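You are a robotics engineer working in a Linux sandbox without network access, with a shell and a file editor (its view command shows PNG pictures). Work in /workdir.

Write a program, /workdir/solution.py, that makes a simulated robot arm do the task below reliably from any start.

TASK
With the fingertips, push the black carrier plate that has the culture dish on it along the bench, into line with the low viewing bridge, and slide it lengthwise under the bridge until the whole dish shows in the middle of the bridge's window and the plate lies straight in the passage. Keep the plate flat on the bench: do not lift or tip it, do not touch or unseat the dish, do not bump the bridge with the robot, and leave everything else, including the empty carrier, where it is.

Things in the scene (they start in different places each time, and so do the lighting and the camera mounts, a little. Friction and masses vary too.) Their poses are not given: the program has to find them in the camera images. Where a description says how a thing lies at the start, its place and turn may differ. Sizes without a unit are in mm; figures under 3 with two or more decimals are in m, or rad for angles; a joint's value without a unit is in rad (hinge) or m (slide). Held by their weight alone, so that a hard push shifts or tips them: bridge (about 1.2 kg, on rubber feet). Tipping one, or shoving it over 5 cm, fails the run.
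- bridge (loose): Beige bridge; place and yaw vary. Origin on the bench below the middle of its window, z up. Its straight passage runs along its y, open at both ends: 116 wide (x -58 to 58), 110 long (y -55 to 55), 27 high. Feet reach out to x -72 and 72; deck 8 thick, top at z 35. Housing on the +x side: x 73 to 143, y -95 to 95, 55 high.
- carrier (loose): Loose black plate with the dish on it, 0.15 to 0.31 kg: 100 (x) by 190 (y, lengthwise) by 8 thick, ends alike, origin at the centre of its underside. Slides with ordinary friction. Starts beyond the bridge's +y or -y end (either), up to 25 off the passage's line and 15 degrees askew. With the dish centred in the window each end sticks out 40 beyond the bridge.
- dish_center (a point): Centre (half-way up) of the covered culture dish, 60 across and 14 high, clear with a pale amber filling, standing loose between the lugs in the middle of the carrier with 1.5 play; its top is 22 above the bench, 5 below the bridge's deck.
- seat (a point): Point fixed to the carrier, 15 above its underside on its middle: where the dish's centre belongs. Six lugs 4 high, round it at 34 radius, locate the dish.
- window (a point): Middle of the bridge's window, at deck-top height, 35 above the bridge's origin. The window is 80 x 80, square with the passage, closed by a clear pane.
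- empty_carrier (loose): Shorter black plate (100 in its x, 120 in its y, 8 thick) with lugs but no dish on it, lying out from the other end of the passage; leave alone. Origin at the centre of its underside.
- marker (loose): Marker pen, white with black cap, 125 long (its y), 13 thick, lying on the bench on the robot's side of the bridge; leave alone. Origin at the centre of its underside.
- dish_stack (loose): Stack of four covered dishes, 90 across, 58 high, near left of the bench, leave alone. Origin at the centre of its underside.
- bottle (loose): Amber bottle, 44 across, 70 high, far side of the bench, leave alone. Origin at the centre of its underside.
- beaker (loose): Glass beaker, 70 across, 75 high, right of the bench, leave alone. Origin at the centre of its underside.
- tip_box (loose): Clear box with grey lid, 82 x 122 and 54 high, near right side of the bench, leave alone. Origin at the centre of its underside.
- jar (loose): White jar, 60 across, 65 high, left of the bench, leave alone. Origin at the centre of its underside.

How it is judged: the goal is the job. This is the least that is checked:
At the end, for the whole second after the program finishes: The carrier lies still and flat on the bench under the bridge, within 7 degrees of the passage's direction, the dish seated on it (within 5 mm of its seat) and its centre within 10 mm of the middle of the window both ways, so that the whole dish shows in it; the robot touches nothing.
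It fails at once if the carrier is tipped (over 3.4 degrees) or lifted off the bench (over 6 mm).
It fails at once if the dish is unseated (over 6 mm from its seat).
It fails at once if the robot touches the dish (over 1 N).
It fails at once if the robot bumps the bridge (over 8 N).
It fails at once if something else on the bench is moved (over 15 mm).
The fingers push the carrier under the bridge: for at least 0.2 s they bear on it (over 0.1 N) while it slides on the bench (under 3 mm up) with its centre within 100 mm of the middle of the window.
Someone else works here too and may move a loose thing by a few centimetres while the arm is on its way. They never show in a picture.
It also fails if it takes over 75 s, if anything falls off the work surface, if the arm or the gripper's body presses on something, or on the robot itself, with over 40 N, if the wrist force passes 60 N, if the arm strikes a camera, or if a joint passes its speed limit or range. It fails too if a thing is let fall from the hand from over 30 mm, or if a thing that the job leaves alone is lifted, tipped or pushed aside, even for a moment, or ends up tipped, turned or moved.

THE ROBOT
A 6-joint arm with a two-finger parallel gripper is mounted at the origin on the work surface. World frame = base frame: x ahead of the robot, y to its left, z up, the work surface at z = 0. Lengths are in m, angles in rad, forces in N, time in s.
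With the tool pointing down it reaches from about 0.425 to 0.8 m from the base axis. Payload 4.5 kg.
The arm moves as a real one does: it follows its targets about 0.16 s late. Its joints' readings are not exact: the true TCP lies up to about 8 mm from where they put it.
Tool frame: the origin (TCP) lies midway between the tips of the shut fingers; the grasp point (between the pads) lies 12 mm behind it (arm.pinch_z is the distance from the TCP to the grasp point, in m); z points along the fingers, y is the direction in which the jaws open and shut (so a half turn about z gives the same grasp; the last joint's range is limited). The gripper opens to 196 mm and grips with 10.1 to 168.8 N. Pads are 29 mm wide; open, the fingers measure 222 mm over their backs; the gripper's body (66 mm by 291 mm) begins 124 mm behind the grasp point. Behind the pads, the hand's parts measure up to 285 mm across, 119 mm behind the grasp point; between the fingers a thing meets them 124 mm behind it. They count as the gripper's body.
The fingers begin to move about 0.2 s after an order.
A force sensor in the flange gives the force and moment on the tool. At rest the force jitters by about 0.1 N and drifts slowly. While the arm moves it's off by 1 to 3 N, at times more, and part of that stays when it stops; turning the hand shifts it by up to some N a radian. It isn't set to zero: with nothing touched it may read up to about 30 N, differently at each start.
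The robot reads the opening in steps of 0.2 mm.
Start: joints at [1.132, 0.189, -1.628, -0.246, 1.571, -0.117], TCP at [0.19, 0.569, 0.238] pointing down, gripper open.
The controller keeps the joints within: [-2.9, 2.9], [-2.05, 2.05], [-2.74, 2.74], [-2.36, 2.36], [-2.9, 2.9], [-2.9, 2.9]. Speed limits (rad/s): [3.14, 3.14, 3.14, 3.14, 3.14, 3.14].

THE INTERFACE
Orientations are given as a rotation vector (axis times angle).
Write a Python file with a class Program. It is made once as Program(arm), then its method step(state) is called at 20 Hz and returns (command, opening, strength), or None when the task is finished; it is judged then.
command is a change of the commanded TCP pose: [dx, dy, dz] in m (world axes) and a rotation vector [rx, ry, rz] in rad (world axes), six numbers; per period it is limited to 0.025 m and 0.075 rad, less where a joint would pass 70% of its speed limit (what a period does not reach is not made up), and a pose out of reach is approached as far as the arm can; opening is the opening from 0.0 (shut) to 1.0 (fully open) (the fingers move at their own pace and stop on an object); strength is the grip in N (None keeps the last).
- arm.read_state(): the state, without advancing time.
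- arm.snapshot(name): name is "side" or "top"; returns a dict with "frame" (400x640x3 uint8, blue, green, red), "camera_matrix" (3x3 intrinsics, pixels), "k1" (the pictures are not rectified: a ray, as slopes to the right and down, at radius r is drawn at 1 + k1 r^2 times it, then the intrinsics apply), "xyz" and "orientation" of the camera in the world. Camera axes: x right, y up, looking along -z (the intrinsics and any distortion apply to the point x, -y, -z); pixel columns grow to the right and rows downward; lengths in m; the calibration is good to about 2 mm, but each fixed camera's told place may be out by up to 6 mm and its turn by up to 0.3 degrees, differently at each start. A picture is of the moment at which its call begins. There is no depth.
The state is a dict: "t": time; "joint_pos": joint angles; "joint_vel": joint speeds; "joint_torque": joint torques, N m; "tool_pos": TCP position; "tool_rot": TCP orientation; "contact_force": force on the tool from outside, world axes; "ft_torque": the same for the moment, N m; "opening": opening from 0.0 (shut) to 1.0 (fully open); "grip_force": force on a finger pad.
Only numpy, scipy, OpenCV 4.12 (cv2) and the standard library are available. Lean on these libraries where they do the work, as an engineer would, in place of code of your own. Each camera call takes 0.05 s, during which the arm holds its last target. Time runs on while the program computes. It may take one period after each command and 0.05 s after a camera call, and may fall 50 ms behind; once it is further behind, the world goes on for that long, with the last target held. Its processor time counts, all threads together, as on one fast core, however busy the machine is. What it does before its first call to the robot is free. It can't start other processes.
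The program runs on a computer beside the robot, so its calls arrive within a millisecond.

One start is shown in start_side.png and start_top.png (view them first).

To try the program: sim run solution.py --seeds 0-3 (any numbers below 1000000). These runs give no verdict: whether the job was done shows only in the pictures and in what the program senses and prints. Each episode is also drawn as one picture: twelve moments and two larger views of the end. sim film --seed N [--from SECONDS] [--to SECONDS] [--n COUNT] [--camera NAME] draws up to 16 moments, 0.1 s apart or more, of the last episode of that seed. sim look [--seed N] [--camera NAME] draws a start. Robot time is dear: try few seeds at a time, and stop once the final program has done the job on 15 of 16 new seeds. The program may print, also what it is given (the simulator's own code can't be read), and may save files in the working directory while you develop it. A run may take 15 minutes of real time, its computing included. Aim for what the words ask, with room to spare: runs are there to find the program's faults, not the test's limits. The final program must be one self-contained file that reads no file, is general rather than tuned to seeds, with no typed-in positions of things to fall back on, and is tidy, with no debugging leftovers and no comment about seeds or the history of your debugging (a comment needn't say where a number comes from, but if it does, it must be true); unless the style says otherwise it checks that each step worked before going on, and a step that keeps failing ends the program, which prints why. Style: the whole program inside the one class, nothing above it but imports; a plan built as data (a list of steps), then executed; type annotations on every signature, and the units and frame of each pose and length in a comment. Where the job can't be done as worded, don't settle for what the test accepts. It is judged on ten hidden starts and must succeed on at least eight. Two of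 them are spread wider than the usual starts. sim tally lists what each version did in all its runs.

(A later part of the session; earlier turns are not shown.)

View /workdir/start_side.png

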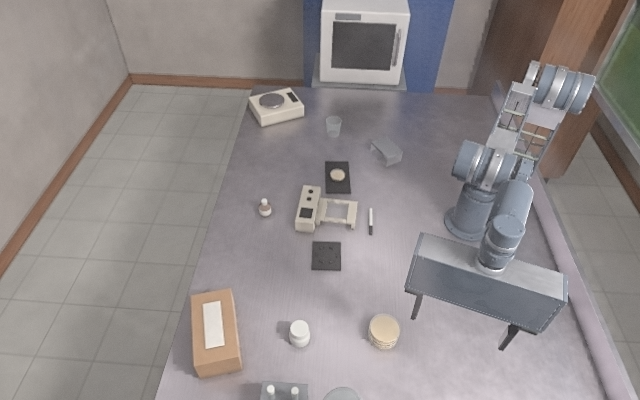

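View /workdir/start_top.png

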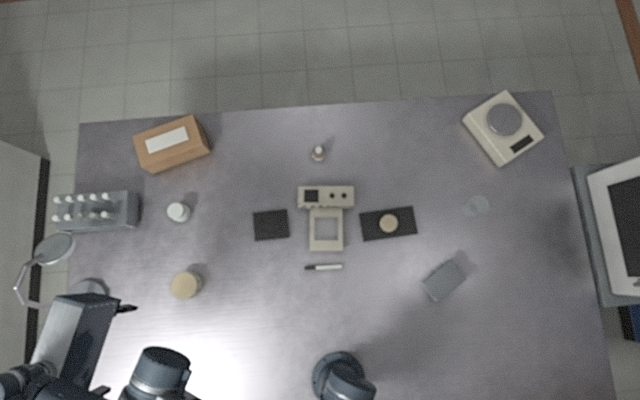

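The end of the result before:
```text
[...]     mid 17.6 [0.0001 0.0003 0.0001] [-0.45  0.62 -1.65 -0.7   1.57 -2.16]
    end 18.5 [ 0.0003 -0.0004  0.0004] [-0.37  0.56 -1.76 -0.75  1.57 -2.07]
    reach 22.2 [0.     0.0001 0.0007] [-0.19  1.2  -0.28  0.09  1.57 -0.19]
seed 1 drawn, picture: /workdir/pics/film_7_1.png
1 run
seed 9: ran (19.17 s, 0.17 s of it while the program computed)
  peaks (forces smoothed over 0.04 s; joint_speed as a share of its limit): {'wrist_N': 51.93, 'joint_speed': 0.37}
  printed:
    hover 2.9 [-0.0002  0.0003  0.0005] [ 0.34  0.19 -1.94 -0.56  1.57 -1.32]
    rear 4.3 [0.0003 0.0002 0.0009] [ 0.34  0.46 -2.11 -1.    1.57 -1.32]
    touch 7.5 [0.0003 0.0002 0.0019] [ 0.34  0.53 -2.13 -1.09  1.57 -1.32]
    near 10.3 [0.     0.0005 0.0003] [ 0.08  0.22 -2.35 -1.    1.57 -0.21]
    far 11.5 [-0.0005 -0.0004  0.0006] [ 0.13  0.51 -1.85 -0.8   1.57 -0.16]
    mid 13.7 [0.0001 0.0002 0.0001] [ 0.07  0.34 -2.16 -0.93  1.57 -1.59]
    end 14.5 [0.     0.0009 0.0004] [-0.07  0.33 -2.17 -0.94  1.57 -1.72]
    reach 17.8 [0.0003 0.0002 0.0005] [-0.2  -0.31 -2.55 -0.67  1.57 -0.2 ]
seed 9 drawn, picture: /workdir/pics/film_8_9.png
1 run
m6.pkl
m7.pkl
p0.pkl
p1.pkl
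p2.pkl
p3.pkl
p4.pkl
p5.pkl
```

```bash
cd /workdir; python3 -c "
import cv2,numpy as np,pickle
np.set_printoptions(suppress=True,linewidth=200,precision=4)
rows=[]
for m in(6,7):
  log,sh=pickle.load(open(f'data/m{m}.pkl','rb'))
  t=[s[1]['t'] for s in sh if s[0]=='touch'][0]
  for p,s in log:
    if t-1.1<s['t']<t+.5:print(round(s['t'],2),round(p[2],4),s['tool_pos'],s['contact_force'].round(2))
  sh=[s for s in sh if s[0] not in('rear','reach')]
  rows.append(np.vstack([np.hstack([cv2.resize(s[2]['frame'][100:320,190:490],None,fx=1.5,fy=1.5),cv2.resize(s[3]['frame'][80:300,180:480],None,fx=1.5,fy=1.5)]) for s in sh]))
cv2.imwrite('v.png',np.hstack(rows))
"
```

View /workdir/v.png

View /workdir/pics/film_8_9.png

```text
9.72 -0.0025 [ 0.6588 -0.3896 -0.0006] [ 2.97 -3.8  -1.7 ]
9.77 -0.003 [ 0.6588 -0.3896 -0.0011] [ 2.57 -3.84 -1.28]
9.82 -0.0035 [ 0.6588 -0.3896 -0.0016] [ 2.42 -3.98 -1.53]
9.87 -0.004 [ 0.6588 -0.3896 -0.0021] [ 2.36 -4.29 -2.11]
9.92 -0.0045 [ 0.6588 -0.3896 -0.0026] [ 1.77 -4.07 -2.39]
9.97 -0.005 [ 0.6588 -0.3896 -0.0031] [ 1.87 -4.31 -2.94]
10.02 -0.0055 [ 0.6588 -0.3896 -0.0036] [ 2.13 -3.88 -2.79]
10.07 -0.006 [ 0.6588 -0.3896 -0.0041] [ 2.7  -4.11 -2.5 ]
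10.12 -0.0065 [ 0.6588 -0.3896 -0.0046] [ 2.54 -4.42 -2.21]
10.17 -0.007 [ 0.6588 -0.3896 -0.0051] [ 2.72 -4.2  -1.46]
10.22 -0.0075 [ 0.6588 -0.3896 -0.0056] [ 3.38 -4.68 -2.32]
10.27 -0.008 [ 0.6588 -0.3896 -0.0061] [ 3.23 -4.61 -2.23]
10.32 -0.0085 [ 0.6588 -0.3896 -0.0066] [ 3.19 -4.64 -2.29]
10.37 -0.009 [ 0.6588 -0.3896 -0.0071] [ 0.53 -2.07  6.71]
10.42 -0.009 [ 0.6589 -0.3897 -0.0071] [-6.35  4.11 13.24]
10.47 -0.009 [ 0.6589 -0.3897 -0.0071] [-9.07  6.59 16.92]
10.52 -0.009 [ 0.6589 -0.3897 -0.0071] [-10.16   7.47  18.66]
10.57 -0.009 [ 0.6589 -0.3897 -0.0071] [-10.95   8.33  19.2 ]
10.62 -0.009 [ 0.6589 -0.3897 -0.0071] [-11.09   8.93  19.92]
10.67 -0.009 [ 0.6589 -0.3897 -0.0071] [-11.55   8.98  20.36]
10.72 -0.009 [ 0.6589 -0.3897 -0.0071] [-11.82   8.96  20.31]
10.77 -0.009 [ 0.6589 -0.3897 -0.0071] [-11.53   8.84  20.39]
10.92 -0.0076 [ 0.6589 -0.3897 -0.0071] [-11.71   9.08  20.38]
10.97 -0.0039 [ 0.6589 -0.3897 -0.0071] [-11.73   9.11  20.56]
11.02 0.0018 [ 0.6589 -0.3896 -0.007 ] [ 3.11 -3.37  0.54]
11.07 0.0089 [ 0.6582 -0.3892 -0.0064] [ 2.57 -3.82 -4.12]
11.12 0.017 [ 0.6576 -0.3887 -0.0038] [ 2.74 -3.96 -5.57]
11.17 0.0255 [ 0.6575 -0.3887  0.0013] [ 2.49 -4.43 -4.47]
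11.22 0.034 [ 0.6579 -0.389   0.0085] [ 2.39 -3.63 -3.72]
6.47 -0.0005 [0.5033 0.2523 0.0014] [-3.12 -1.24 -5.2 ]
6.52 -0.001 [0.5033 0.2523 0.0009] [-2.31 -0.66 -5.07]
6.57 -0.0015 [0.5033 0.2523 0.0004] [-3.22 -0.44 -4.9 ]
6.62 -0.002 [ 0.5033  0.2523 -0.0001] [-3.05 -0.7  -5.09]
6.67 -0.0025 [ 0.5033  0.2523 -0.0006] [-3.29 -0.41 -4.42]
6.72 -0.003 [ 0.5033  0.2523 -0.0011] [-3.21 -1.04 -5.14]
6.77 -0.0035 [ 0.5033  0.2523 -0.0016] [-3.18 -1.08 -4.87]
6.82 -0.004 [ 0.5033  0.2523 -0.0021] [-3.37 -0.65 -4.56]
6.87 -0.0045 [ 0.5033  0.2523 -0.0026] [-3.46 -1.27 -4.67]
6.92 -0.005 [ 0.5033  0.2523 -0.0031] [-3.2  -1.34 -4.63]
6.97 -0.0055 [ 0.5033  0.2523 -0.0036] [-3.38 -1.29 -4.47]
7.02 -0.006 [ 0.5033  0.2523 -0.0041] [-3.89 -1.25 -4.65]
7.07 -0.0065 [ 0.5033  0.2523 -0.0046] [-3.5  -0.96 -4.69]
7.12 -0.007 [ 0.5033  0.2523 -0.0051] [-6.   -2.49  2.94]
7.17 -0.007 [ 0.5034  0.2524 -0.0051] [-20.19  -8.58  25.12]
7.22 -0.007 [ 0.5035  0.2524 -0.0051] [-24.72 -10.91  32.77]
7.27 -0.007 [ 0.5035  0.2524 -0.0051] [-27.08 -11.67  35.73]
7.32 -0.007 [ 0.5035  0.2524 -0.0051] [-27.91 -11.85  37.27]
7.37 -0.007 [ 0.5035  0.2524 -0.0051] [-28.42 -12.6   37.97]
7.42 -0.007 [ 0.5035  0.2524 -0.0051] [-28.36 -12.63  38.61]
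7.47 -0.007 [ 0.5035  0.2524 -0.0051] [-28.73 -12.56  38.65]
7.52 -0.007 [ 0.5035  0.2524 -0.0051] [-28.8  -12.68  38.71]
7.67 -0.0057 [ 0.5035  0.2524 -0.0051] [-28.82 -12.52  38.78]
7.72 -0.002 [ 0.5035  0.2524 -0.0051] [-28.38 -12.23  38.38]
7.77 0.0035 [ 0.5033  0.2523 -0.0049] [-2.06 -0.32 -4.29]
7.82 0.0104 [ 0.5025  0.252  -0.004 ] [-3.46 -0.64 -7.99]
7.87 0.0182 [ 0.5019  0.2518 -0.0011] [-4.01 -0.96 -9.21]
7.92 0.0265 [0.502  0.2518 0.004 ] [-3.73 -1.34 -7.47]
7.97 0.0348 [0.5022 0.2519 0.0104] [-2.61 -1.32 -6.36]
```

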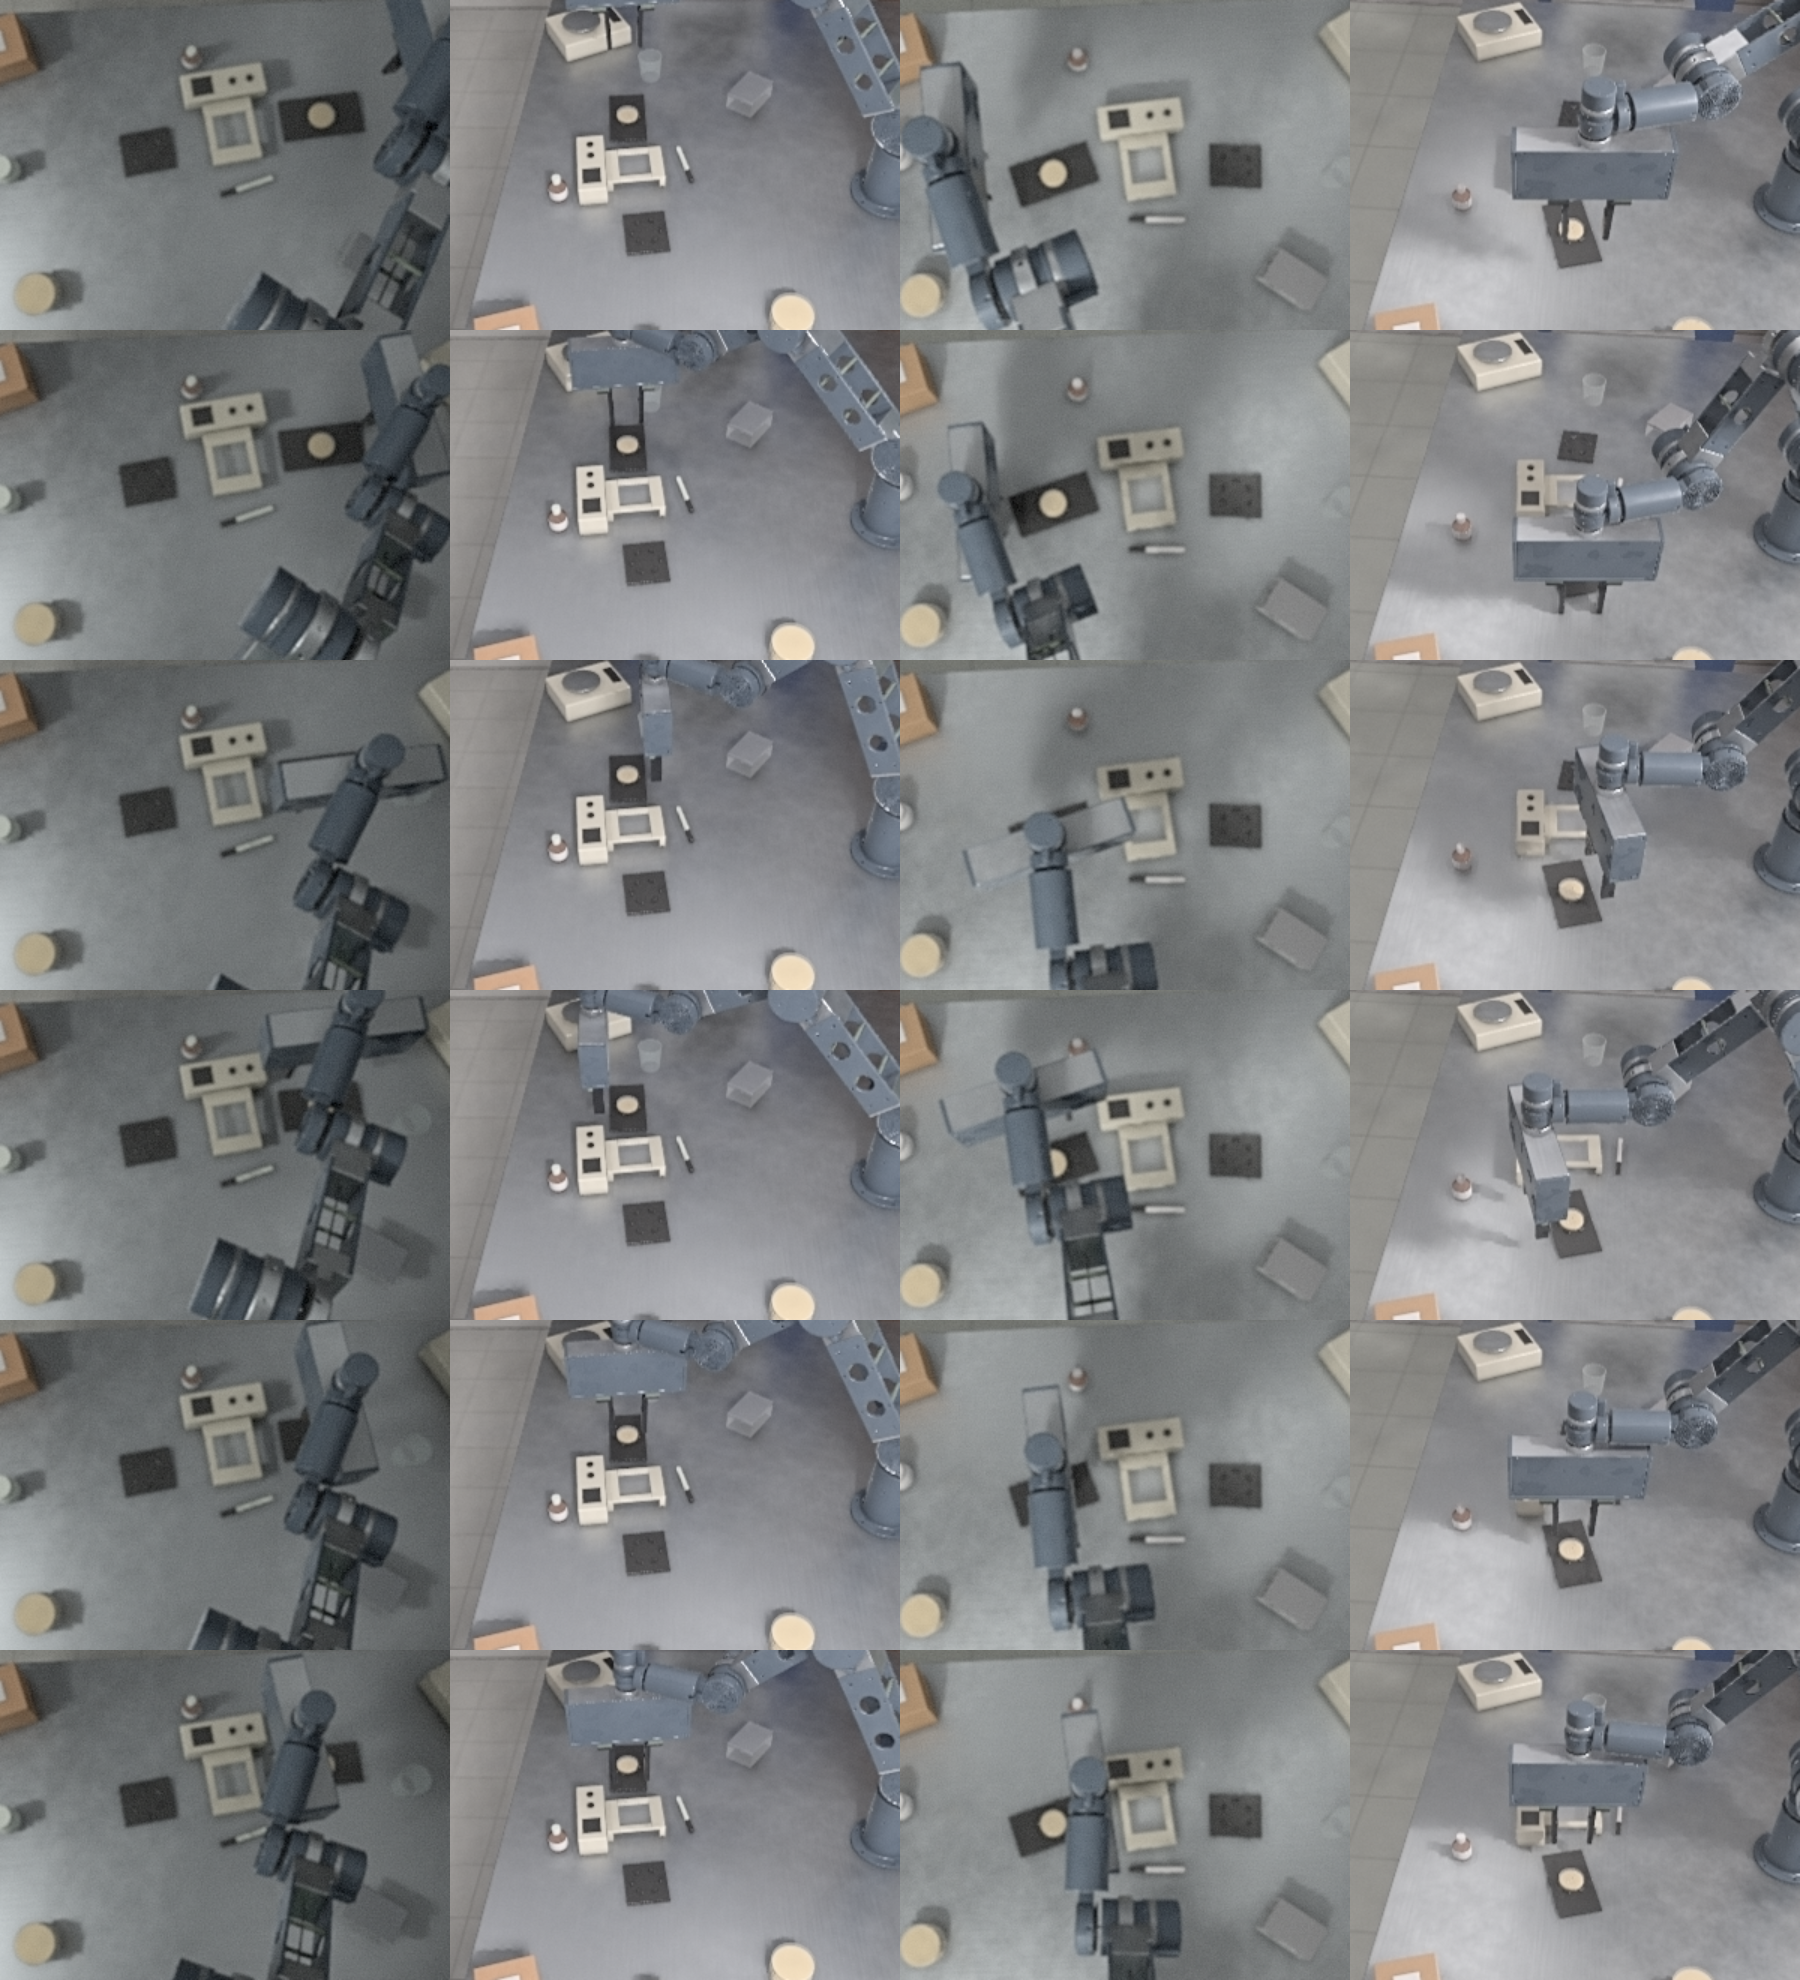

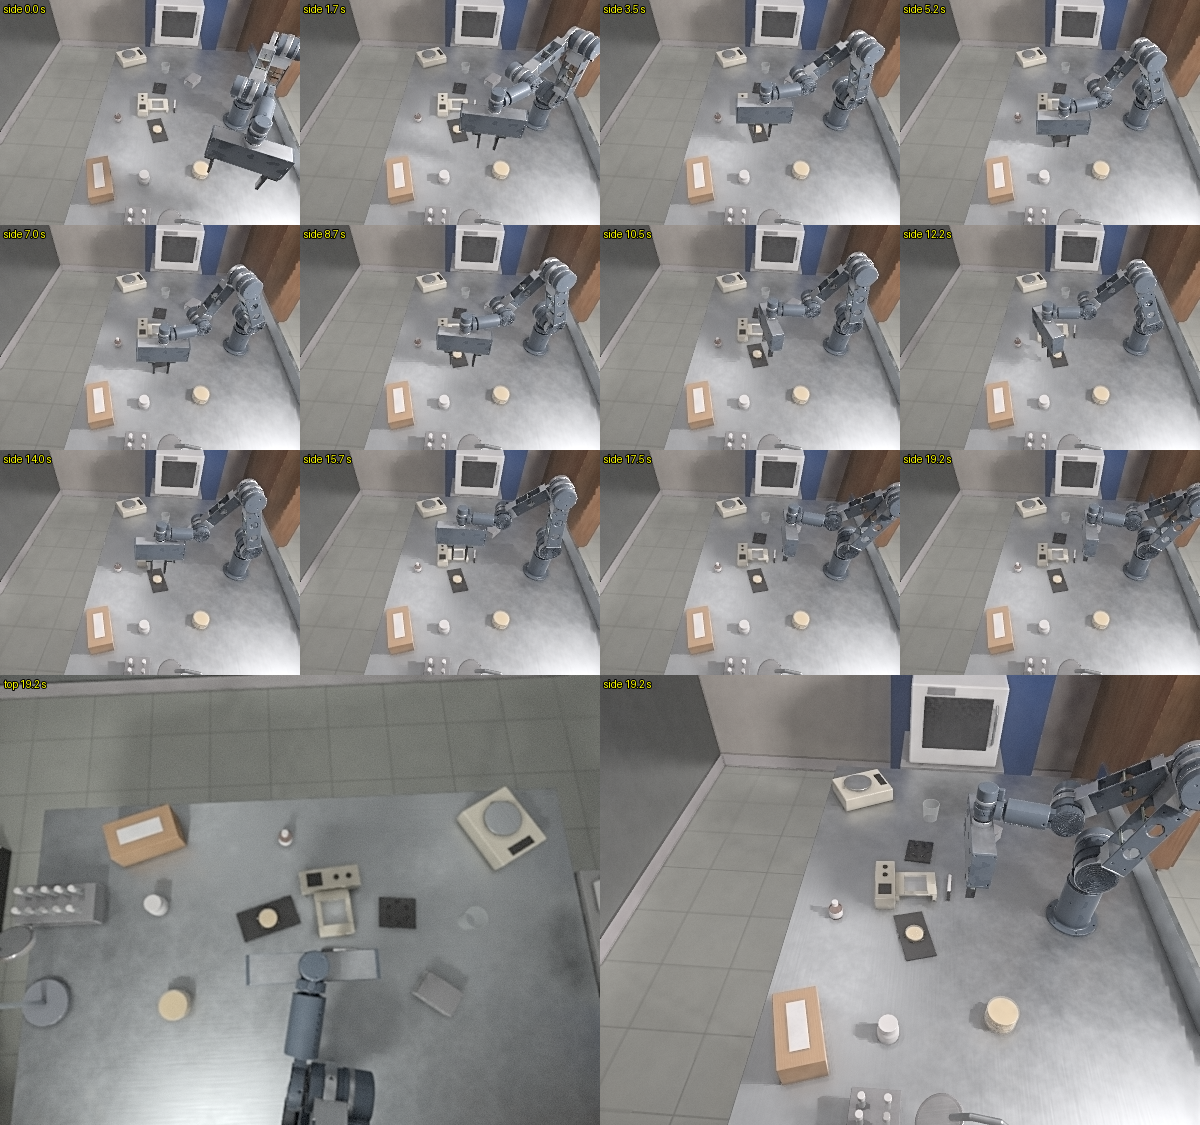

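```bash
cd /workdir; cat > solution.py <<'E'
from collections.abc import Callable, Iterator
from functools import partial
from typing import Any, NamedTuple

import cv2
import numpy as np
from scipy.ndimage import gaussian_filter1d
from scipy.optimize import least_squares
from scipy.spatial.transform import Rotation


class Program:
    """Push the carrier into line with the bridge, then under it, with two spread fingertips.

    Each stroke is followed by a look through the top camera. The look checks the stroke and
    shows where the fingertips really stopped, which calibrates the hand against the camera.

    Units: m, rad, N, s. A pose is (x, y, yaw) on the bench. Frames, all with z up from the bench:
      world    the robot's base frame
      bridge   origin under the window's middle, y along the passage, housing on +x
      carrier  origin under the plate's middle, y lengthwise
      lane     the bridge frame, turned half round if need be so that the carrier comes from +y
    """

    class Fault(Exception):
        """An attempt at a step went wrong."""

    class Step(NamedTuple):
        """One entry of the plan: `act` is repeated, at most `tries` times, until `done` holds."""
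        name: str
        act: Callable[[], Iterator[np.ndarray]]
        done: Callable[[], bool]
        tries: int

    PERIOD = 0.05           # s
    LAST_START = 68.0       # s, no attempt begins later than this

    # Shapes: rectangles are (x min, x max, y min, y max) in m, heights in m above the bench.
    PLATE = (-0.050, 0.050, -0.095, 0.095)      # carrier frame
    DECK = (-0.072, 0.072, -0.055, 0.055)       # bridge frame
    WINDOW = (-0.040, 0.040, -0.040, 0.040)     # bridge frame
    HOUSING = (0.073, 0.143, -0.095, 0.095)     # bridge frame
    SCREEN = (0.087, 0.129, 0.025, 0.073)       # bridge frame, dark panel on the housing
    PLATE_TOP, DISH_MIDDLE, DECK_UNDER, DECK_TOP, HOUSING_TOP = 0.008, 0.015, 0.027, 0.035, 0.055
    DISH_RADIUS = 0.030     # m

    # Hand, m in the tool frame.
    PAD_HALF_WIDTH = 0.0145
    FINGER_THICKNESS = 0.013
    FULL_OPENING = 0.196
    END_OPENING = 0.054     # between the fingers when they push on the plate's end

    # Fingertip heights, m above the bench.
    TRAVEL_HEIGHT = 0.100   # over everything near the lane
    SKIM_HEIGHT = 0.020     # backing off along the lane
    PUSH_HEIGHT = 0.003

    # Places along the lane, m, lane y.
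    FINGER_LIMIT = 0.120    # side strokes keep the fingers this far out, clear of the housing
    AT_MOUTH = 0.165        # the carrier's middle, its nose just short of the passage
    NEARLY_IN = 0.025       # the carrier's middle, before the last short stroke

    TRAVEL_SPEED, PUSH_SPEED, TOUCH_SPEED = 0.42, 0.06, 0.004   # m/s, peak
    TURN_SPEED = 1.4                                            # rad/s, peak
    TRAVEL_FORCE, PUSH_FORCE, TOUCH_FORCE = 20.0, 7.0, 3.0      # N of change that means contact

    def __init__(self, arm: Any) -> None:
        self.arm = arm
        self.state = arm.read_state()
        self.target, self.target_turn = self._tool_pose()   # commanded TCP, world
        self.opening = self.END_OPENING                     # m
        self.bridge: np.ndarray | None = None               # pose, world, as the camera sees it
        self.carrier: np.ndarray | None = None              # pose, world, as the camera sees it
        self.lane_turn = 0.0                                # rad, lane yaw less bridge yaw
        self.fresh = False                  # the poses come from a look made after the last stroke
        self.hand_offset = np.zeros(2)      # m, world xy: the hand as seen less the hand as read
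        self.bench_z: float | None = None   # m, world z read at the TCP when the tips touch down
        self.in_lane = False                # the fingers are low in the lane, behind the carrier
        self.lane_start = 0.0               # m, lane y of the spot where they came down
        self.plan = [
            self.Step("find the bridge and the carrier", self._find, lambda: self.fresh, 3),
            self.Step("go behind the carrier", self._view_from_above, self._is_at_viewpoint, 2),
            self.Step("push the carrier into line", self._side_stroke, self._is_in_line, 5),
            self.Step("push it up to the passage", partial(self._end_stroke, self.AT_MOUTH),
                      partial(self._has_reached, self.AT_MOUTH + 0.015), 3),
            self.Step("line it up with the mouth", self._side_stroke, self._is_in_line, 2),
            self.Step("slide it under the bridge", partial(self._end_stroke, self.NEARLY_IN),
                      partial(self._has_reached, self.NEARLY_IN + 0.015), 2),
            self.Step("centre the dish in the window", partial(self._end_stroke, 0.0),
                      partial(self._has_reached, 0.003), 3),
            self.Step("withdraw and check the result", self._view_from_above, self._is_finished, 2),
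        ]
        self.commands = self._execute()

    def step(self, state: dict) -> tuple[np.ndarray, float, None] | None:
        self.state = state
        command = next(self.commands, None)
        return None if command is None else (command, self.opening / self.FULL_OPENING, None)

    # ---------------------------------------------------------------- running the plan

    def _execute(self) -> Iterator[np.ndarray]:
        """Work through the plan, one command per period."""
        for step in self.plan:
            problem = yield from self._attempt(step)
            if problem:
                print(f"Stopped: could not {step.name}: {problem}. {self._describe()}")
                yield from self._rise()
                return
        print(f"Done. {self._describe()}")

    def _attempt(self, step: Step) -> Iterator[np.ndarray]:
        """Repeat a step until it is done; return what is wrong if it never is."""
        problem = ""
        for _ in range(step.tries):
            if self.fresh and step.done():
                return None
            if self.state["t"] > self.LAST_START:
                return "time is up"
            try:
                stale = self.carrier is not None and not self.fresh
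                yield from self._view_from_above() if stale else step.act()
                problem = f"still not right after {step.tries} tries"
            except self.Fault as fault:
                problem, self.fresh = str(fault), False
                print(f"Trouble trying to {step.name}: {problem}.")
        return None if self.fresh and step.done() else problem

    def _describe(self) -> str:
        if self.carrier is None:
            return ""
        x, y, yaw = self._carrier_in_lane()
        return (f"Carrier last seen {x * 1000:.1f} mm across and {y * 1000:.1f} mm along the "
                f"passage from the window's middle, {np.degrees(yaw):.1f} degrees askew.")

    # ---------------------------------------------------------------- checks

    def _is_at_viewpoint(self) -> bool:
        return np.linalg.norm(self.state["tool_pos"] - self._viewpoint()) < 0.08

    def _is_in_line(self) -> bool:
        """Both ends lie within 4.5 mm of the lane's line; the passage leaves 8 mm each side."""
        return np.abs(self._ends()[:, 0]).max() < 0.0045

    def _has_reached(self, y: float) -> bool:
        """The carrier's middle has come as far as `y` (m, lane)."""
        return self._carrier_in_lane()[1] < y

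    def _is_finished(self) -> bool:
        x, y, yaw = self._carrier_in_lane()
        return not self.in_lane and np.hypot(x, y) < 0.008 and abs(yaw) < np.radians(4)

    # ---------------------------------------------------------------- steps

    def _find(self) -> Iterator[np.ndarray]:
        yield from self._settle()
        self._look()
        self.lane_turn = 0.0 if self._into(self.bridge, self.carrier[:2])[1] > 0 else np.pi

    def _view_from_above(self) -> Iterator[np.ndarray]:
        """Lift the hand, take it out of the camera's way and look."""
        yield from self._rise()
        yield from self._travel(self._viewpoint(), self.bridge[2] + np.pi / 2)
        yield from self._settle()
        self._look()

    def _side_stroke(self) -> Iterator[np.ndarray]:
        """Push on the long side that sticks out most, until the fingertips reach its proper line."""
        before = self._carrier_in_lane()
        ends = self._ends()[:, 0]
        side = np.sign(ends[np.abs(ends).argmax()])
        # Lane y of the two fingers' backs, and lane x of the TCP at the start and the end.
        span = np.array([max(before[1] - 0.078, self.FINGER_LIMIT), before[1] + 0.078])
        if span[0] > before[1] - 0.010:
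            raise self.Fault("the carrier is too near the bridge to push it from the side")
        start = side * (self._side_reach(side, span) + self.PAD_HALF_WIDTH + 0.020)
        stop = side * (self.PLATE[1] + self.PAD_HALF_WIDTH)
        y, yaw = span.mean(), self.bridge[2]

        yield from self._rise()
        self.opening = np.ptp(span) - 2 * self.FINGER_THICKNESS
        yield from self._land(start, y, yaw)
        self.fresh = False
        yield from self._push([(stop, y)], yaw)
        yield from self._move(self._hand_at(stop + side * 0.008, y, self.PUSH_HEIGHT), yaw)
        yield from self._view_from_above()

        shortfall = self._side_reach(side, span) - self.PLATE[1]
        moved = np.abs(self._ends()[:, 0] - ends).max() > 0.0015
        self._calibrate(np.array([side, 0.0]), shortfall, moved)

    def _end_stroke(self, goal: float) -> Iterator[np.ndarray]:
        """Push on the rear end until the carrier's middle is at `goal` (m, lane y).

        The plate squares up to the two fingertips and follows them, so a gentle slant at the
        start of the stroke takes out what is left of its sideways error.
        """
        before = self._carrier_in_lane()
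        x, rear = self._ends()[1]
        contact = rear + self.PAD_HALF_WIDTH                    # lane y of the TCP
        stop = goal + self.PLATE[3] + self.PAD_HALF_WIDTH       # lane y of the TCP
        slant = min(max(abs(x) / 0.15, 0.020), contact - stop)  # m of lane y
        stop_x = x - np.clip(x, -0.15 * slant, 0.15 * slant)
        yaw = self.bridge[2] + np.pi / 2

        self.opening = self.END_OPENING
        if self.in_lane:
            yield from self._move(self._hand_at(x, contact + 0.020, self.SKIM_HEIGHT), yaw)
            yield from self._move(self._hand_at(x, contact + 0.010, self.PUSH_HEIGHT), yaw, 0.08)
            yield from self._settle()
        else:
            self.lane_start = contact + 0.022
            yield from self._land(x, self.lane_start, yaw)
            self.in_lane = True
        self.fresh = False
        yield from self._push([(x, contact), (stop_x, contact - slant), (stop_x, stop)], yaw)
        self.carrier = self._out_of_lane(np.array([stop_x, goal, 0.0]))
        yield from self._move(self._hand_at(stop_x, stop + 0.008, self.PUSH_HEIGHT), yaw)
        yield from self._move(self._hand_at(stop_x, self.lane_start, self.SKIM_HEIGHT), yaw)
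        yield from self._settle()
        self._look()

        y = self._carrier_in_lane()[1]
        self._calibrate(np.array([0.0, 1.0]), y - goal, before[1] - y > 0.0015)

    def _calibrate(self, outward: np.ndarray, shortfall: float, moved: bool) -> None:
        """Correct the hand's offset by how far (m) a stroke left the plate short of its aim.

        `outward` is the unit vector (lane) from the plate to the fingers. A plate that did not
        move was not reached, so the fingers stopped further out still.
        """
        if abs(shortfall) < 0.020:
            miss = shortfall if moved else shortfall + 0.003
            self.hand_offset += self._turn(self._lane()[2]) @ outward * miss

    # ---------------------------------------------------------------- geometry

    @staticmethod
    def _turn(yaw: float) -> np.ndarray:
        return Rotation.from_euler("z", yaw).as_matrix()[:2, :2]

    def _into(self, frame: np.ndarray, points: np.ndarray) -> np.ndarray:
        """Points (m, xy) from the parent frame into the frame whose pose is given."""
        return (points - frame[:2]) @ self._turn(frame[2])

    def _out_of(self, frame: np.ndarray, points: np.ndarray) -> np.ndarray:
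        """Points (m, xy) from the frame whose pose is given into its parent frame."""
        return points @ self._turn(frame[2]).T + frame[:2]

    @staticmethod
    def _inside(points: np.ndarray, rectangle: tuple, margin: float = 0.0) -> np.ndarray:
        """Which points (m, xy) lie in a rectangle of the same frame grown by `margin` (m)."""
        low, high = np.reshape(rectangle, (2, 2)).T
        return ((points > low - margin) & (points < high + margin)).all(axis=-1)

    def _lane(self) -> np.ndarray:
        """The lane frame's pose, world."""
        return self.bridge + [0.0, 0.0, self.lane_turn]

    def _out_of_lane(self, pose: np.ndarray) -> np.ndarray:
        """A carrier pose from the lane frame into the world frame."""
        return np.append(self._out_of(self._lane(), pose[:2]), self.bridge[2] + pose[2])

    def _carrier_in_lane(self) -> np.ndarray:
        """The carrier's pose, lane frame; its ends are alike, so its yaw is the smallest."""
        yaw = (self.carrier[2] - self.bridge[2] + np.pi / 2) % np.pi - np.pi / 2
        return np.append(self._into(self._lane(), self.carrier[:2]), yaw)

    def _ends(self) -> np.ndarray:
        """The middles of the carrier's nose and rear end (m, lane xy)."""
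        middles = np.array([[0.0, self.PLATE[2]], [0.0, self.PLATE[3]]])
        return self._out_of(self._carrier_in_lane(), middles)

    def _side_reach(self, side: float, span: np.ndarray) -> float:
        """How far (m) the plate sticks out from the lane's line on `side` within `span` (lane y)."""
        x, y, yaw = self._carrier_in_lane()
        return np.max(side * (x - (span - y) * np.tan(yaw))) + self.PLATE[1] / np.cos(yaw)

    def _hand_at(self, x: float, y: float, height: float) -> np.ndarray:
        """The TCP target (m, world) that puts the tips at lane `x`, `y`, `height` over the bench."""
        place = self._out_of(self._lane(), np.array([x, y])) - self.hand_offset
        return np.append(place, (self.bench_z or 0.0) + height)

    def _viewpoint(self) -> np.ndarray:
        """A TCP target (m, world) behind the carrier, within reach, from which the arm hides nothing."""
        y = max(self._carrier_in_lane()[1] + 0.160, 0.300)
        point = self._hand_at(0.0, y, self.TRAVEL_HEIGHT)
        radius = np.linalg.norm(point[:2])
        point[:2] *= np.clip(radius, 0.50, 0.75) / radius
        return point

    # ---------------------------------------------------------------- motion

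    def _tool_pose(self) -> tuple[np.ndarray, Rotation]:
        """The TCP's position (m) and orientation as read, world."""
        return np.array(self.state["tool_pos"]), Rotation.from_rotvec(self.state["tool_rot"])

    def _command(self, point: np.ndarray, turn: Rotation) -> np.ndarray:
        """The command that takes the target to `point` (m) and `turn`, world."""
        change = np.r_[point - self.target, (turn * self.target_turn.inv()).as_rotvec()]
        self.target, self.target_turn = point, turn
        return change

    def _follow(self, path: np.ndarray, yaw: float, speed: float,
                force_limit: float) -> Iterator[np.ndarray]:
        """Go through the points of `path` (m, world), turning to point down at `yaw` (world).

        The hand stops where it is if the force on it changes by over `force_limit`.
        """
        path = np.vstack([self.target, path])
        along = np.r_[0.0, np.linalg.norm(np.diff(path, axis=0), axis=1).cumsum()]
        first_turn = self.target_turn
        swing = (Rotation.from_euler("xz", [np.pi, yaw]) * first_turn.inv()).as_rotvec()
        cruise = max(along[-1] / speed, np.linalg.norm(swing) / self.TURN_SPEED) / self.PERIOD
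        rate = np.convolve(np.ones(int(cruise) + 1), np.hanning(8)[1:-1])
        free_force = np.array(self.state["contact_force"])
        for share in rate.cumsum() / rate.sum():
            if np.linalg.norm(self.state["contact_force"] - free_force) > force_limit:
                yield self._command(*self._tool_pose())
                raise self.Fault("the hand met something in its way")
            point = np.array([np.interp(share * along[-1], along, axis) for axis in path.T])
            yield self._command(point, Rotation.from_rotvec(share * swing) * first_turn)

    def _move(self, point: np.ndarray, yaw: float,
              speed: float = TRAVEL_SPEED) -> Iterator[np.ndarray]:
        """Go straight to `point` (m, world) and `yaw` (world) through free space."""
        yield from self._follow(point, yaw, speed, self.TRAVEL_FORCE)

    def _travel(self, point: np.ndarray, yaw: float) -> Iterator[np.ndarray]:
        """Go to `point` (m, world) and `yaw` (world) on an arc round the robot's base."""
        ends = [(np.hypot(x, y), np.arctan2(y, x), z) for x, y, z in (self.target, point)]
        radius, bearing, z = np.linspace(*ends, 20).T
        arc = np.c_[radius * np.cos(bearing), radius * np.sin(bearing), z]
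        yield from self._follow(arc, yaw, self.TRAVEL_SPEED, self.TRAVEL_FORCE)

    def _push(self, path: list[tuple[float, float]], yaw: float) -> Iterator[np.ndarray]:
        """Take the tips through the points of `path` (m, lane xy) at pushing height and `yaw` (world)."""
        points = np.array([self._hand_at(x, y, self.PUSH_HEIGHT) for x, y in path])
        yield from self._follow(points, yaw, self.PUSH_SPEED, self.PUSH_FORCE)
        yield from self._settle()

    def _rise(self) -> Iterator[np.ndarray]:
        """Go straight up to travelling height, if below it."""
        self.in_lane = False
        climb = (self.bench_z or 0.0) + self.TRAVEL_HEIGHT - self.target[2]
        if climb > 0.010:
            yaw = self.target_turn.as_euler("xyz")[2]
            yield from self._follow(self.target + [0.0, 0.0, climb], yaw, 0.3, np.inf)

    def _settle(self) -> Iterator[np.ndarray]:
        """Wait for the arm to reach its target, and make up any part of it that was dropped."""
        for _ in range(2):
            for waited in range(12):
                point, turn = self._tool_pose()
                near = np.linalg.norm(point - self.target) < 0.0007
                if waited >= 2 and near and (turn * self.target_turn.inv()).magnitude() < 0.005:
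                    return
                yield np.zeros(6)
            goal, yaw = self.target, self.target_turn.as_euler("xyz")[2]
            self.target, self.target_turn = self._tool_pose()
            yield from self._move(goal, yaw, self.PUSH_SPEED)
        self.target, self.target_turn = self._tool_pose()
        raise self.Fault("the arm does not reach its target")

    def _land(self, x: float, y: float, yaw: float) -> Iterator[np.ndarray]:
        """Come down at lane `x`, `y` (m) and `yaw` (world), feel for the bench and lift just off it."""
        doubt = 0.011 if self.bench_z is None else 0.005    # m, in the bench's height
        yield from self._travel(self._hand_at(x, y, self.TRAVEL_HEIGHT), yaw)
        yield from self._move(self._hand_at(x, y, doubt + 0.010), yaw, 0.25)
        yield from self._move(self._hand_at(x, y, doubt), yaw, self.PUSH_SPEED)
        yield from self._settle()
        lowest = self.target[2] - doubt - 0.014
        forces = [self.state["contact_force"][2]]
        while self.state["contact_force"][2] - np.median(forces[-8:]) < self.TOUCH_FORCE:
            if self.target[2] < lowest:
                raise self.Fault("the fingertips do not find the bench")
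            forces.append(self.state["contact_force"][2])
            sink = [0.0, 0.0, self.TOUCH_SPEED * self.PERIOD]
            yield self._command(self.target - sink, self.target_turn)
        self.bench_z = self.state["tool_pos"][2]
        yield self._command(self._hand_at(x, y, self.PUSH_HEIGHT), self.target_turn)
        yield from self._settle()

    # ---------------------------------------------------------------- vision

    def _look(self) -> None:
        """Measure the poses of the bridge and the carrier with the top camera."""
        shots = [self.arm.snapshot("top") for _ in range(3)]
        camera = shots[0]
        blue, green, red = cv2.split(np.mean([s["frame"] for s in shots], axis=0, dtype=np.float32))
        grey = (blue + green + red) / 3
        beige = grey + red + green - 2 * blue
        under_bridge = self.carrier is not None and self._has_reached(self.AT_MOUTH - 0.030)

        guess = self._search(camera, beige, self._bridge_template, self.DECK_TOP, self.bridge)
        bridge = self._fit("bridge", camera, -beige, self._bridge_edges(), guess)
        guess = self.carrier if under_bridge else self._search(
            camera, grey, self._carrier_template, self.PLATE_TOP, self.carrier)
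        edges = self._carrier_edges()
        edges = edges[~self._hidden(camera, bridge, self._out_of(guess, edges[:, :2]), edges[:, 5])]
        self.carrier = self._fit("carrier", camera, grey, edges, guess)
        self.bridge, self.fresh = bridge, True

    @staticmethod
    def _sample(camera: dict, image: np.ndarray, points: np.ndarray,
                height: float | np.ndarray) -> np.ndarray:
        """The image's values at a 2-D array of points (m, world xy) at `height` (m)."""
        world = np.dstack([points, np.broadcast_to(height, points.shape[:2])]).reshape(-1, 3)
        rays = Rotation.from_rotvec(camera["orientation"]).inv().apply(world - camera["xyz"])
        pixels, _ = cv2.projectPoints(rays * [1, -1, -1], np.zeros(3), np.zeros(3),
                                      camera["camera_matrix"], np.array([camera["k1"], 0, 0, 0]))
        return cv2.remap(image, pixels.reshape(points.shape).astype(np.float32), None,
                         cv2.INTER_LINEAR, borderMode=cv2.BORDER_REPLICATE)

    def _bridge_template(self, points: np.ndarray) -> tuple[np.ndarray, np.ndarray]:
        """Expected beigeness at points (m, bridge xy), and which of them count."""
        inside = partial(self._inside, points)
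        body = inside(self.DECK) & ~inside(self.WINDOW) | inside(self.HOUSING)
        return body - 2.0 * inside(self.SCREEN), inside(self.DECK, 0.02) | inside(self.HOUSING, 0.02)

    def _carrier_template(self, points: np.ndarray) -> tuple[np.ndarray, np.ndarray]:
        """Expected brightness at points (m, carrier xy), and which of them count."""
        dish = np.linalg.norm(points, axis=-1) < self.DISH_RADIUS
        return 2.0 * dish - self._inside(points, self.PLATE), self._inside(points, self.PLATE, 0.016)

    def _search(self, camera: dict, image: np.ndarray, template: Callable, height: float,
                last: np.ndarray | None) -> np.ndarray:
        """Rough pose (world) by template matching in a plan view at `height` (m).

        It covers the bench before the robot, or the surroundings of the `last` pose if known.
        """
        cell, half = 0.005, 36      # m, and cells from the template's middle to its border

        def grid(x_cells: int, y_cells: int) -> np.ndarray:
            return np.dstack(np.mgrid[-x_cells:x_cells + 1, -y_cells:y_cells + 1]) * cell

        if last is None:
            area, yaws = grid(half + 55, half + 100) + [0.6, 0.0], np.radians(np.arange(-60, 61, 4))
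        else:
            area, yaws = grid(half + 20, half + 20) + last[:2], last[2] + np.radians(np.arange(-32, 33, 4))
        view = self._sample(camera, image, area, height)
        matches = []
        for yaw in yaws:
            pattern, mask = np.float32(template(grid(half, half) @ self._turn(yaw)))
            scores = cv2.matchTemplate(view, pattern, cv2.TM_CCOEFF_NORMED, mask=mask)
            _, score, _, (column, row) = cv2.minMaxLoc(np.nan_to_num(scores, posinf=0.0))
            matches.append((score, *area[row + half, column + half], yaw))
        return np.array(max(matches)[1:])

    @staticmethod
    def _outline(rectangle: tuple, sign: int, bottom: float, top: float) -> np.ndarray:
        """Edge points round a rectangle: rows of x, y, normal x, normal y, bottom z, top z (m).

        The normals point outward, or inward if `sign` is -1.
        """
        corners = np.array(rectangle)[[[0, 2], [1, 2], [1, 3], [0, 3]]]
        rows = []
        for start, end in zip(corners, np.roll(corners, -1, axis=0)):
            length = np.linalg.norm(end - start)
            along = (end - start) / length
            for distance in np.linspace(0.007, length - 0.007, int(length / 0.004)):
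                rows.append([*(start + distance * along), sign * along[1], -sign * along[0], bottom, top])
        return np.array(rows)

    def _bridge_edges(self) -> np.ndarray:
        """Edges (bridge frame), normals pointing off the beige; the tall walls along y are left out."""
        deck = self._outline(self.DECK, 1, self.DECK_UNDER, self.DECK_TOP)
        housing = self._outline(self.HOUSING, 1, self.HOUSING_TOP, self.HOUSING_TOP)
        return np.vstack([deck[(deck[:, 2] == 0) & (deck[:, 0] < 0.055)], housing[housing[:, 2] >= 0],
                          self._outline(self.WINDOW, -1, self.DECK_UNDER, self.DECK_TOP),
                          self._outline(self.SCREEN, -1, self.HOUSING_TOP, self.HOUSING_TOP)])

    def _carrier_edges(self) -> np.ndarray:
        """Edges of the plate and the dish (carrier frame), normals pointing off the black."""
        angles = np.linspace(0, 2 * np.pi, 36, endpoint=False)
        rim = np.c_[np.cos(angles), np.sin(angles)]
        dish = np.c_[rim * self.DISH_RADIUS, -rim, np.full_like(rim, self.DISH_MIDDLE)]
        return np.vstack([self._outline(self.PLATE, 1, 0.0, self.PLATE_TOP), dish])

    def _hidden(self, camera: dict, bridge: np.ndarray, points: np.ndarray,
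                heights: np.ndarray) -> np.ndarray:
        """Which points (m, world xy, at `heights`) the bridge (pose, world) hides, or nearly hides."""
        eye, margin = camera["xyz"], 0.005
        hidden = np.zeros(len(points), bool)
        for z in (self.DECK_UNDER, self.DECK_TOP, self.HOUSING_TOP):
            share = (z - heights) / (eye[2] - heights)
            inside = partial(self._inside, self._into(bridge, points + share[:, None] * (eye[:2] - points)))
            hidden |= inside(self.HOUSING, margin)
            if z <= self.DECK_TOP:
                hidden |= inside(self.DECK, margin) & ~inside(self.WINDOW, -margin)
        return hidden

    def _fit(self, name: str, camera: dict, image: np.ndarray, edges: np.ndarray,
             pose: np.ndarray) -> np.ndarray:
        """Refine a pose (world) so that the image brightens along the normal of each edge point."""
        offsets = np.arange(-0.020, 0.0201, 0.0005)     # m along the normals

        def misfit(trial: np.ndarray, found: np.ndarray, model: np.ndarray) -> np.ndarray:
            return np.sum((self._into(trial, found) - model[:, :2]) * model[:, 2:4], axis=1)

        for reach in (0.012, 0.006, 0.005):
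            points, normals = self._out_of(pose, edges[:, :2]), edges[:, 2:4] @ self._turn(pose[2]).T
            # A wall that faces the camera ends, in the picture, at its bottom.
            facing = np.sum((camera["xyz"][:2] - points) * normals, axis=1) > 0
            heights = np.where(facing, edges[:, 4], edges[:, 5])
            lines = points[:, None] + offsets[:, None] * normals[:, None]
            profiles = self._sample(camera, image, lines, heights[:, None])
            slopes = gaussian_filter1d(profiles, 4, axis=1, order=1) * (np.abs(offsets) < reach)
            shift = offsets[slopes.argmax(axis=1)]
            clear = (slopes.max(axis=1) > 0.6) & (np.abs(shift) < reach - 0.0006)
            found = points + shift[:, None] * normals
            if clear.mean() < 0.3:
                raise self.Fault(f"the {name} is not in sight")
            pose = least_squares(misfit, pose, args=(found[clear], edges[clear]), loss="cauchy",
                                 f_scale=0.0015, x_scale=[1, 1, 10]).x
        agree = clear & (np.abs(misfit(pose, found, edges)) < 0.0025)
        if min(np.average(agree, weights=edges[:, axis] ** 2) for axis in (2, 3)) < 0.45:
            raise self.Fault(f"the {name} is not seen clearly")
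        return pose
E
cat > mkdev.sh <<'E'
#!/bin/bash
# solution + logging subclass
(cat solution.py; cat <<'P'

import pickle,os,time
Base=Program
class Program(Base):
    def __init__(s,arm):
        s.shots=[];s.log=[];s.tag=str(len(os.listdir('data')))
        class A:
            read_state=staticmethod(arm.read_state)
            @staticmethod
            def snapshot(n):
                c=arm.snapshot(n);s.shots.append(c);return c
        super().__init__(A);print('tag',s.tag);s.looks=[]
    def step(s,st):
        s.log.append((s.target.copy(),st));r=super().step(st)
        if r is None: pickle.dump((s.log,s.looks),open(f'data/r{s.tag}.pkl','wb'))
        return r
    def _look(s):
        pri=(s.bridge,s.carrier)
        try: super()._look()
        finally: s.looks.append((s.state['t'],s.shots[-3:],pri,s.bridge,s.carrier,s.lane_turn))
        c=s._carrier_in_lane()
        print(f"{s.state['t']:.1f} look b",(s.bridge*[1e3,1e3,57.3]).round(1),'c',(c*[1e3,1e3,57.3]).round(1),'ends',(s._ends()[:,0]*1e3).round(1))
    def _calibrate(s,o,sf,m):
        super()._calibrate(o,sf,m);print('   cal',o,round(sf*1e3,1),m,(s.hand_offset*1e3).round(1))
    def _land(s,*a):
        yield from super()._land(*a)
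        f=[l[1]['contact_force'][2] for l in s.log[-14:]]
        print(f"{s.state['t']:.1f} land",s.target[:2].round(3),'z',round(s.bench_z*1e3,1),'peak',round(max(f)-np.median(f),1))
    def _push(s,*a):
        n=len(s.log)-1
        try: yield from super()._push(*a)
        finally:
            F=np.array([l[1]['contact_force'] for l in s.log[n:]]);print('   push maxF',np.linalg.norm(F-F[0],axis=1).max().round(1))
P
) > dev.py
E
chmod +x mkdev.sh; ./mkdev.sh
cat > off.py <<'E'
import pickle,numpy as np,time
from solution import Program
for n in range(6):
    d=pickle.load(open(f'data/p{n}.pkl','rb'))
    class A:
        read_state=staticmethod(lambda:d['state']); it=iter(d['top']*3)
        snapshot=staticmethod(lambda n:next(A.it))
    p=Program(A)
    for i in range(2):
        t=time.time();p._look();print(n,p.bridge.round(4),(p._carrier_in_lane()*[1e3,1e3,57.3]).round(1),round(time.time()-t,2))
E
python3 off.py
```

```text
0 [ 0.5072  0.0174 -0.149 ] [   3.5 -197.2    6.6] 0.77
0 [ 0.5072  0.0173 -0.1501] [   3.7 -197.1    6.6] 0.15
1 [ 0.6165 -0.0473  0.1398] [   1.4 -214.9   -3.1] 0.7
1 [ 0.6165 -0.0473  0.139 ] [   1.6 -214.9   -3. ] 0.15
2 [ 0.5786  0.0203 -0.0656] [-20.6 198.8 -12.8] 0.7
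2 [ 0.5786  0.0204 -0.0656] [-20.9 198.7 -12.8] 0.22
3 [ 0.5459 -0.085   0.0881] [ 13.  212.4  11.5] 0.7
3 [ 0.5459 -0.085   0.0878] [ 13.  212.4  11.6] 0.21
4 [ 5.720e-01 -1.000e-04 -1.079e-01] [  -3.2 -195.6   10.2] 0.71
4 [ 5.720e-01 -2.000e-04 -1.073e-01] [  -3.4 -195.5   10.2] 0.15
5 [ 0.569   0.081  -0.0974] [  20.4 -197.7  -11.2] 0.69
5 [ 0.5691  0.081  -0.098 ] [  20.4 -197.9  -11.2] 0.14
```

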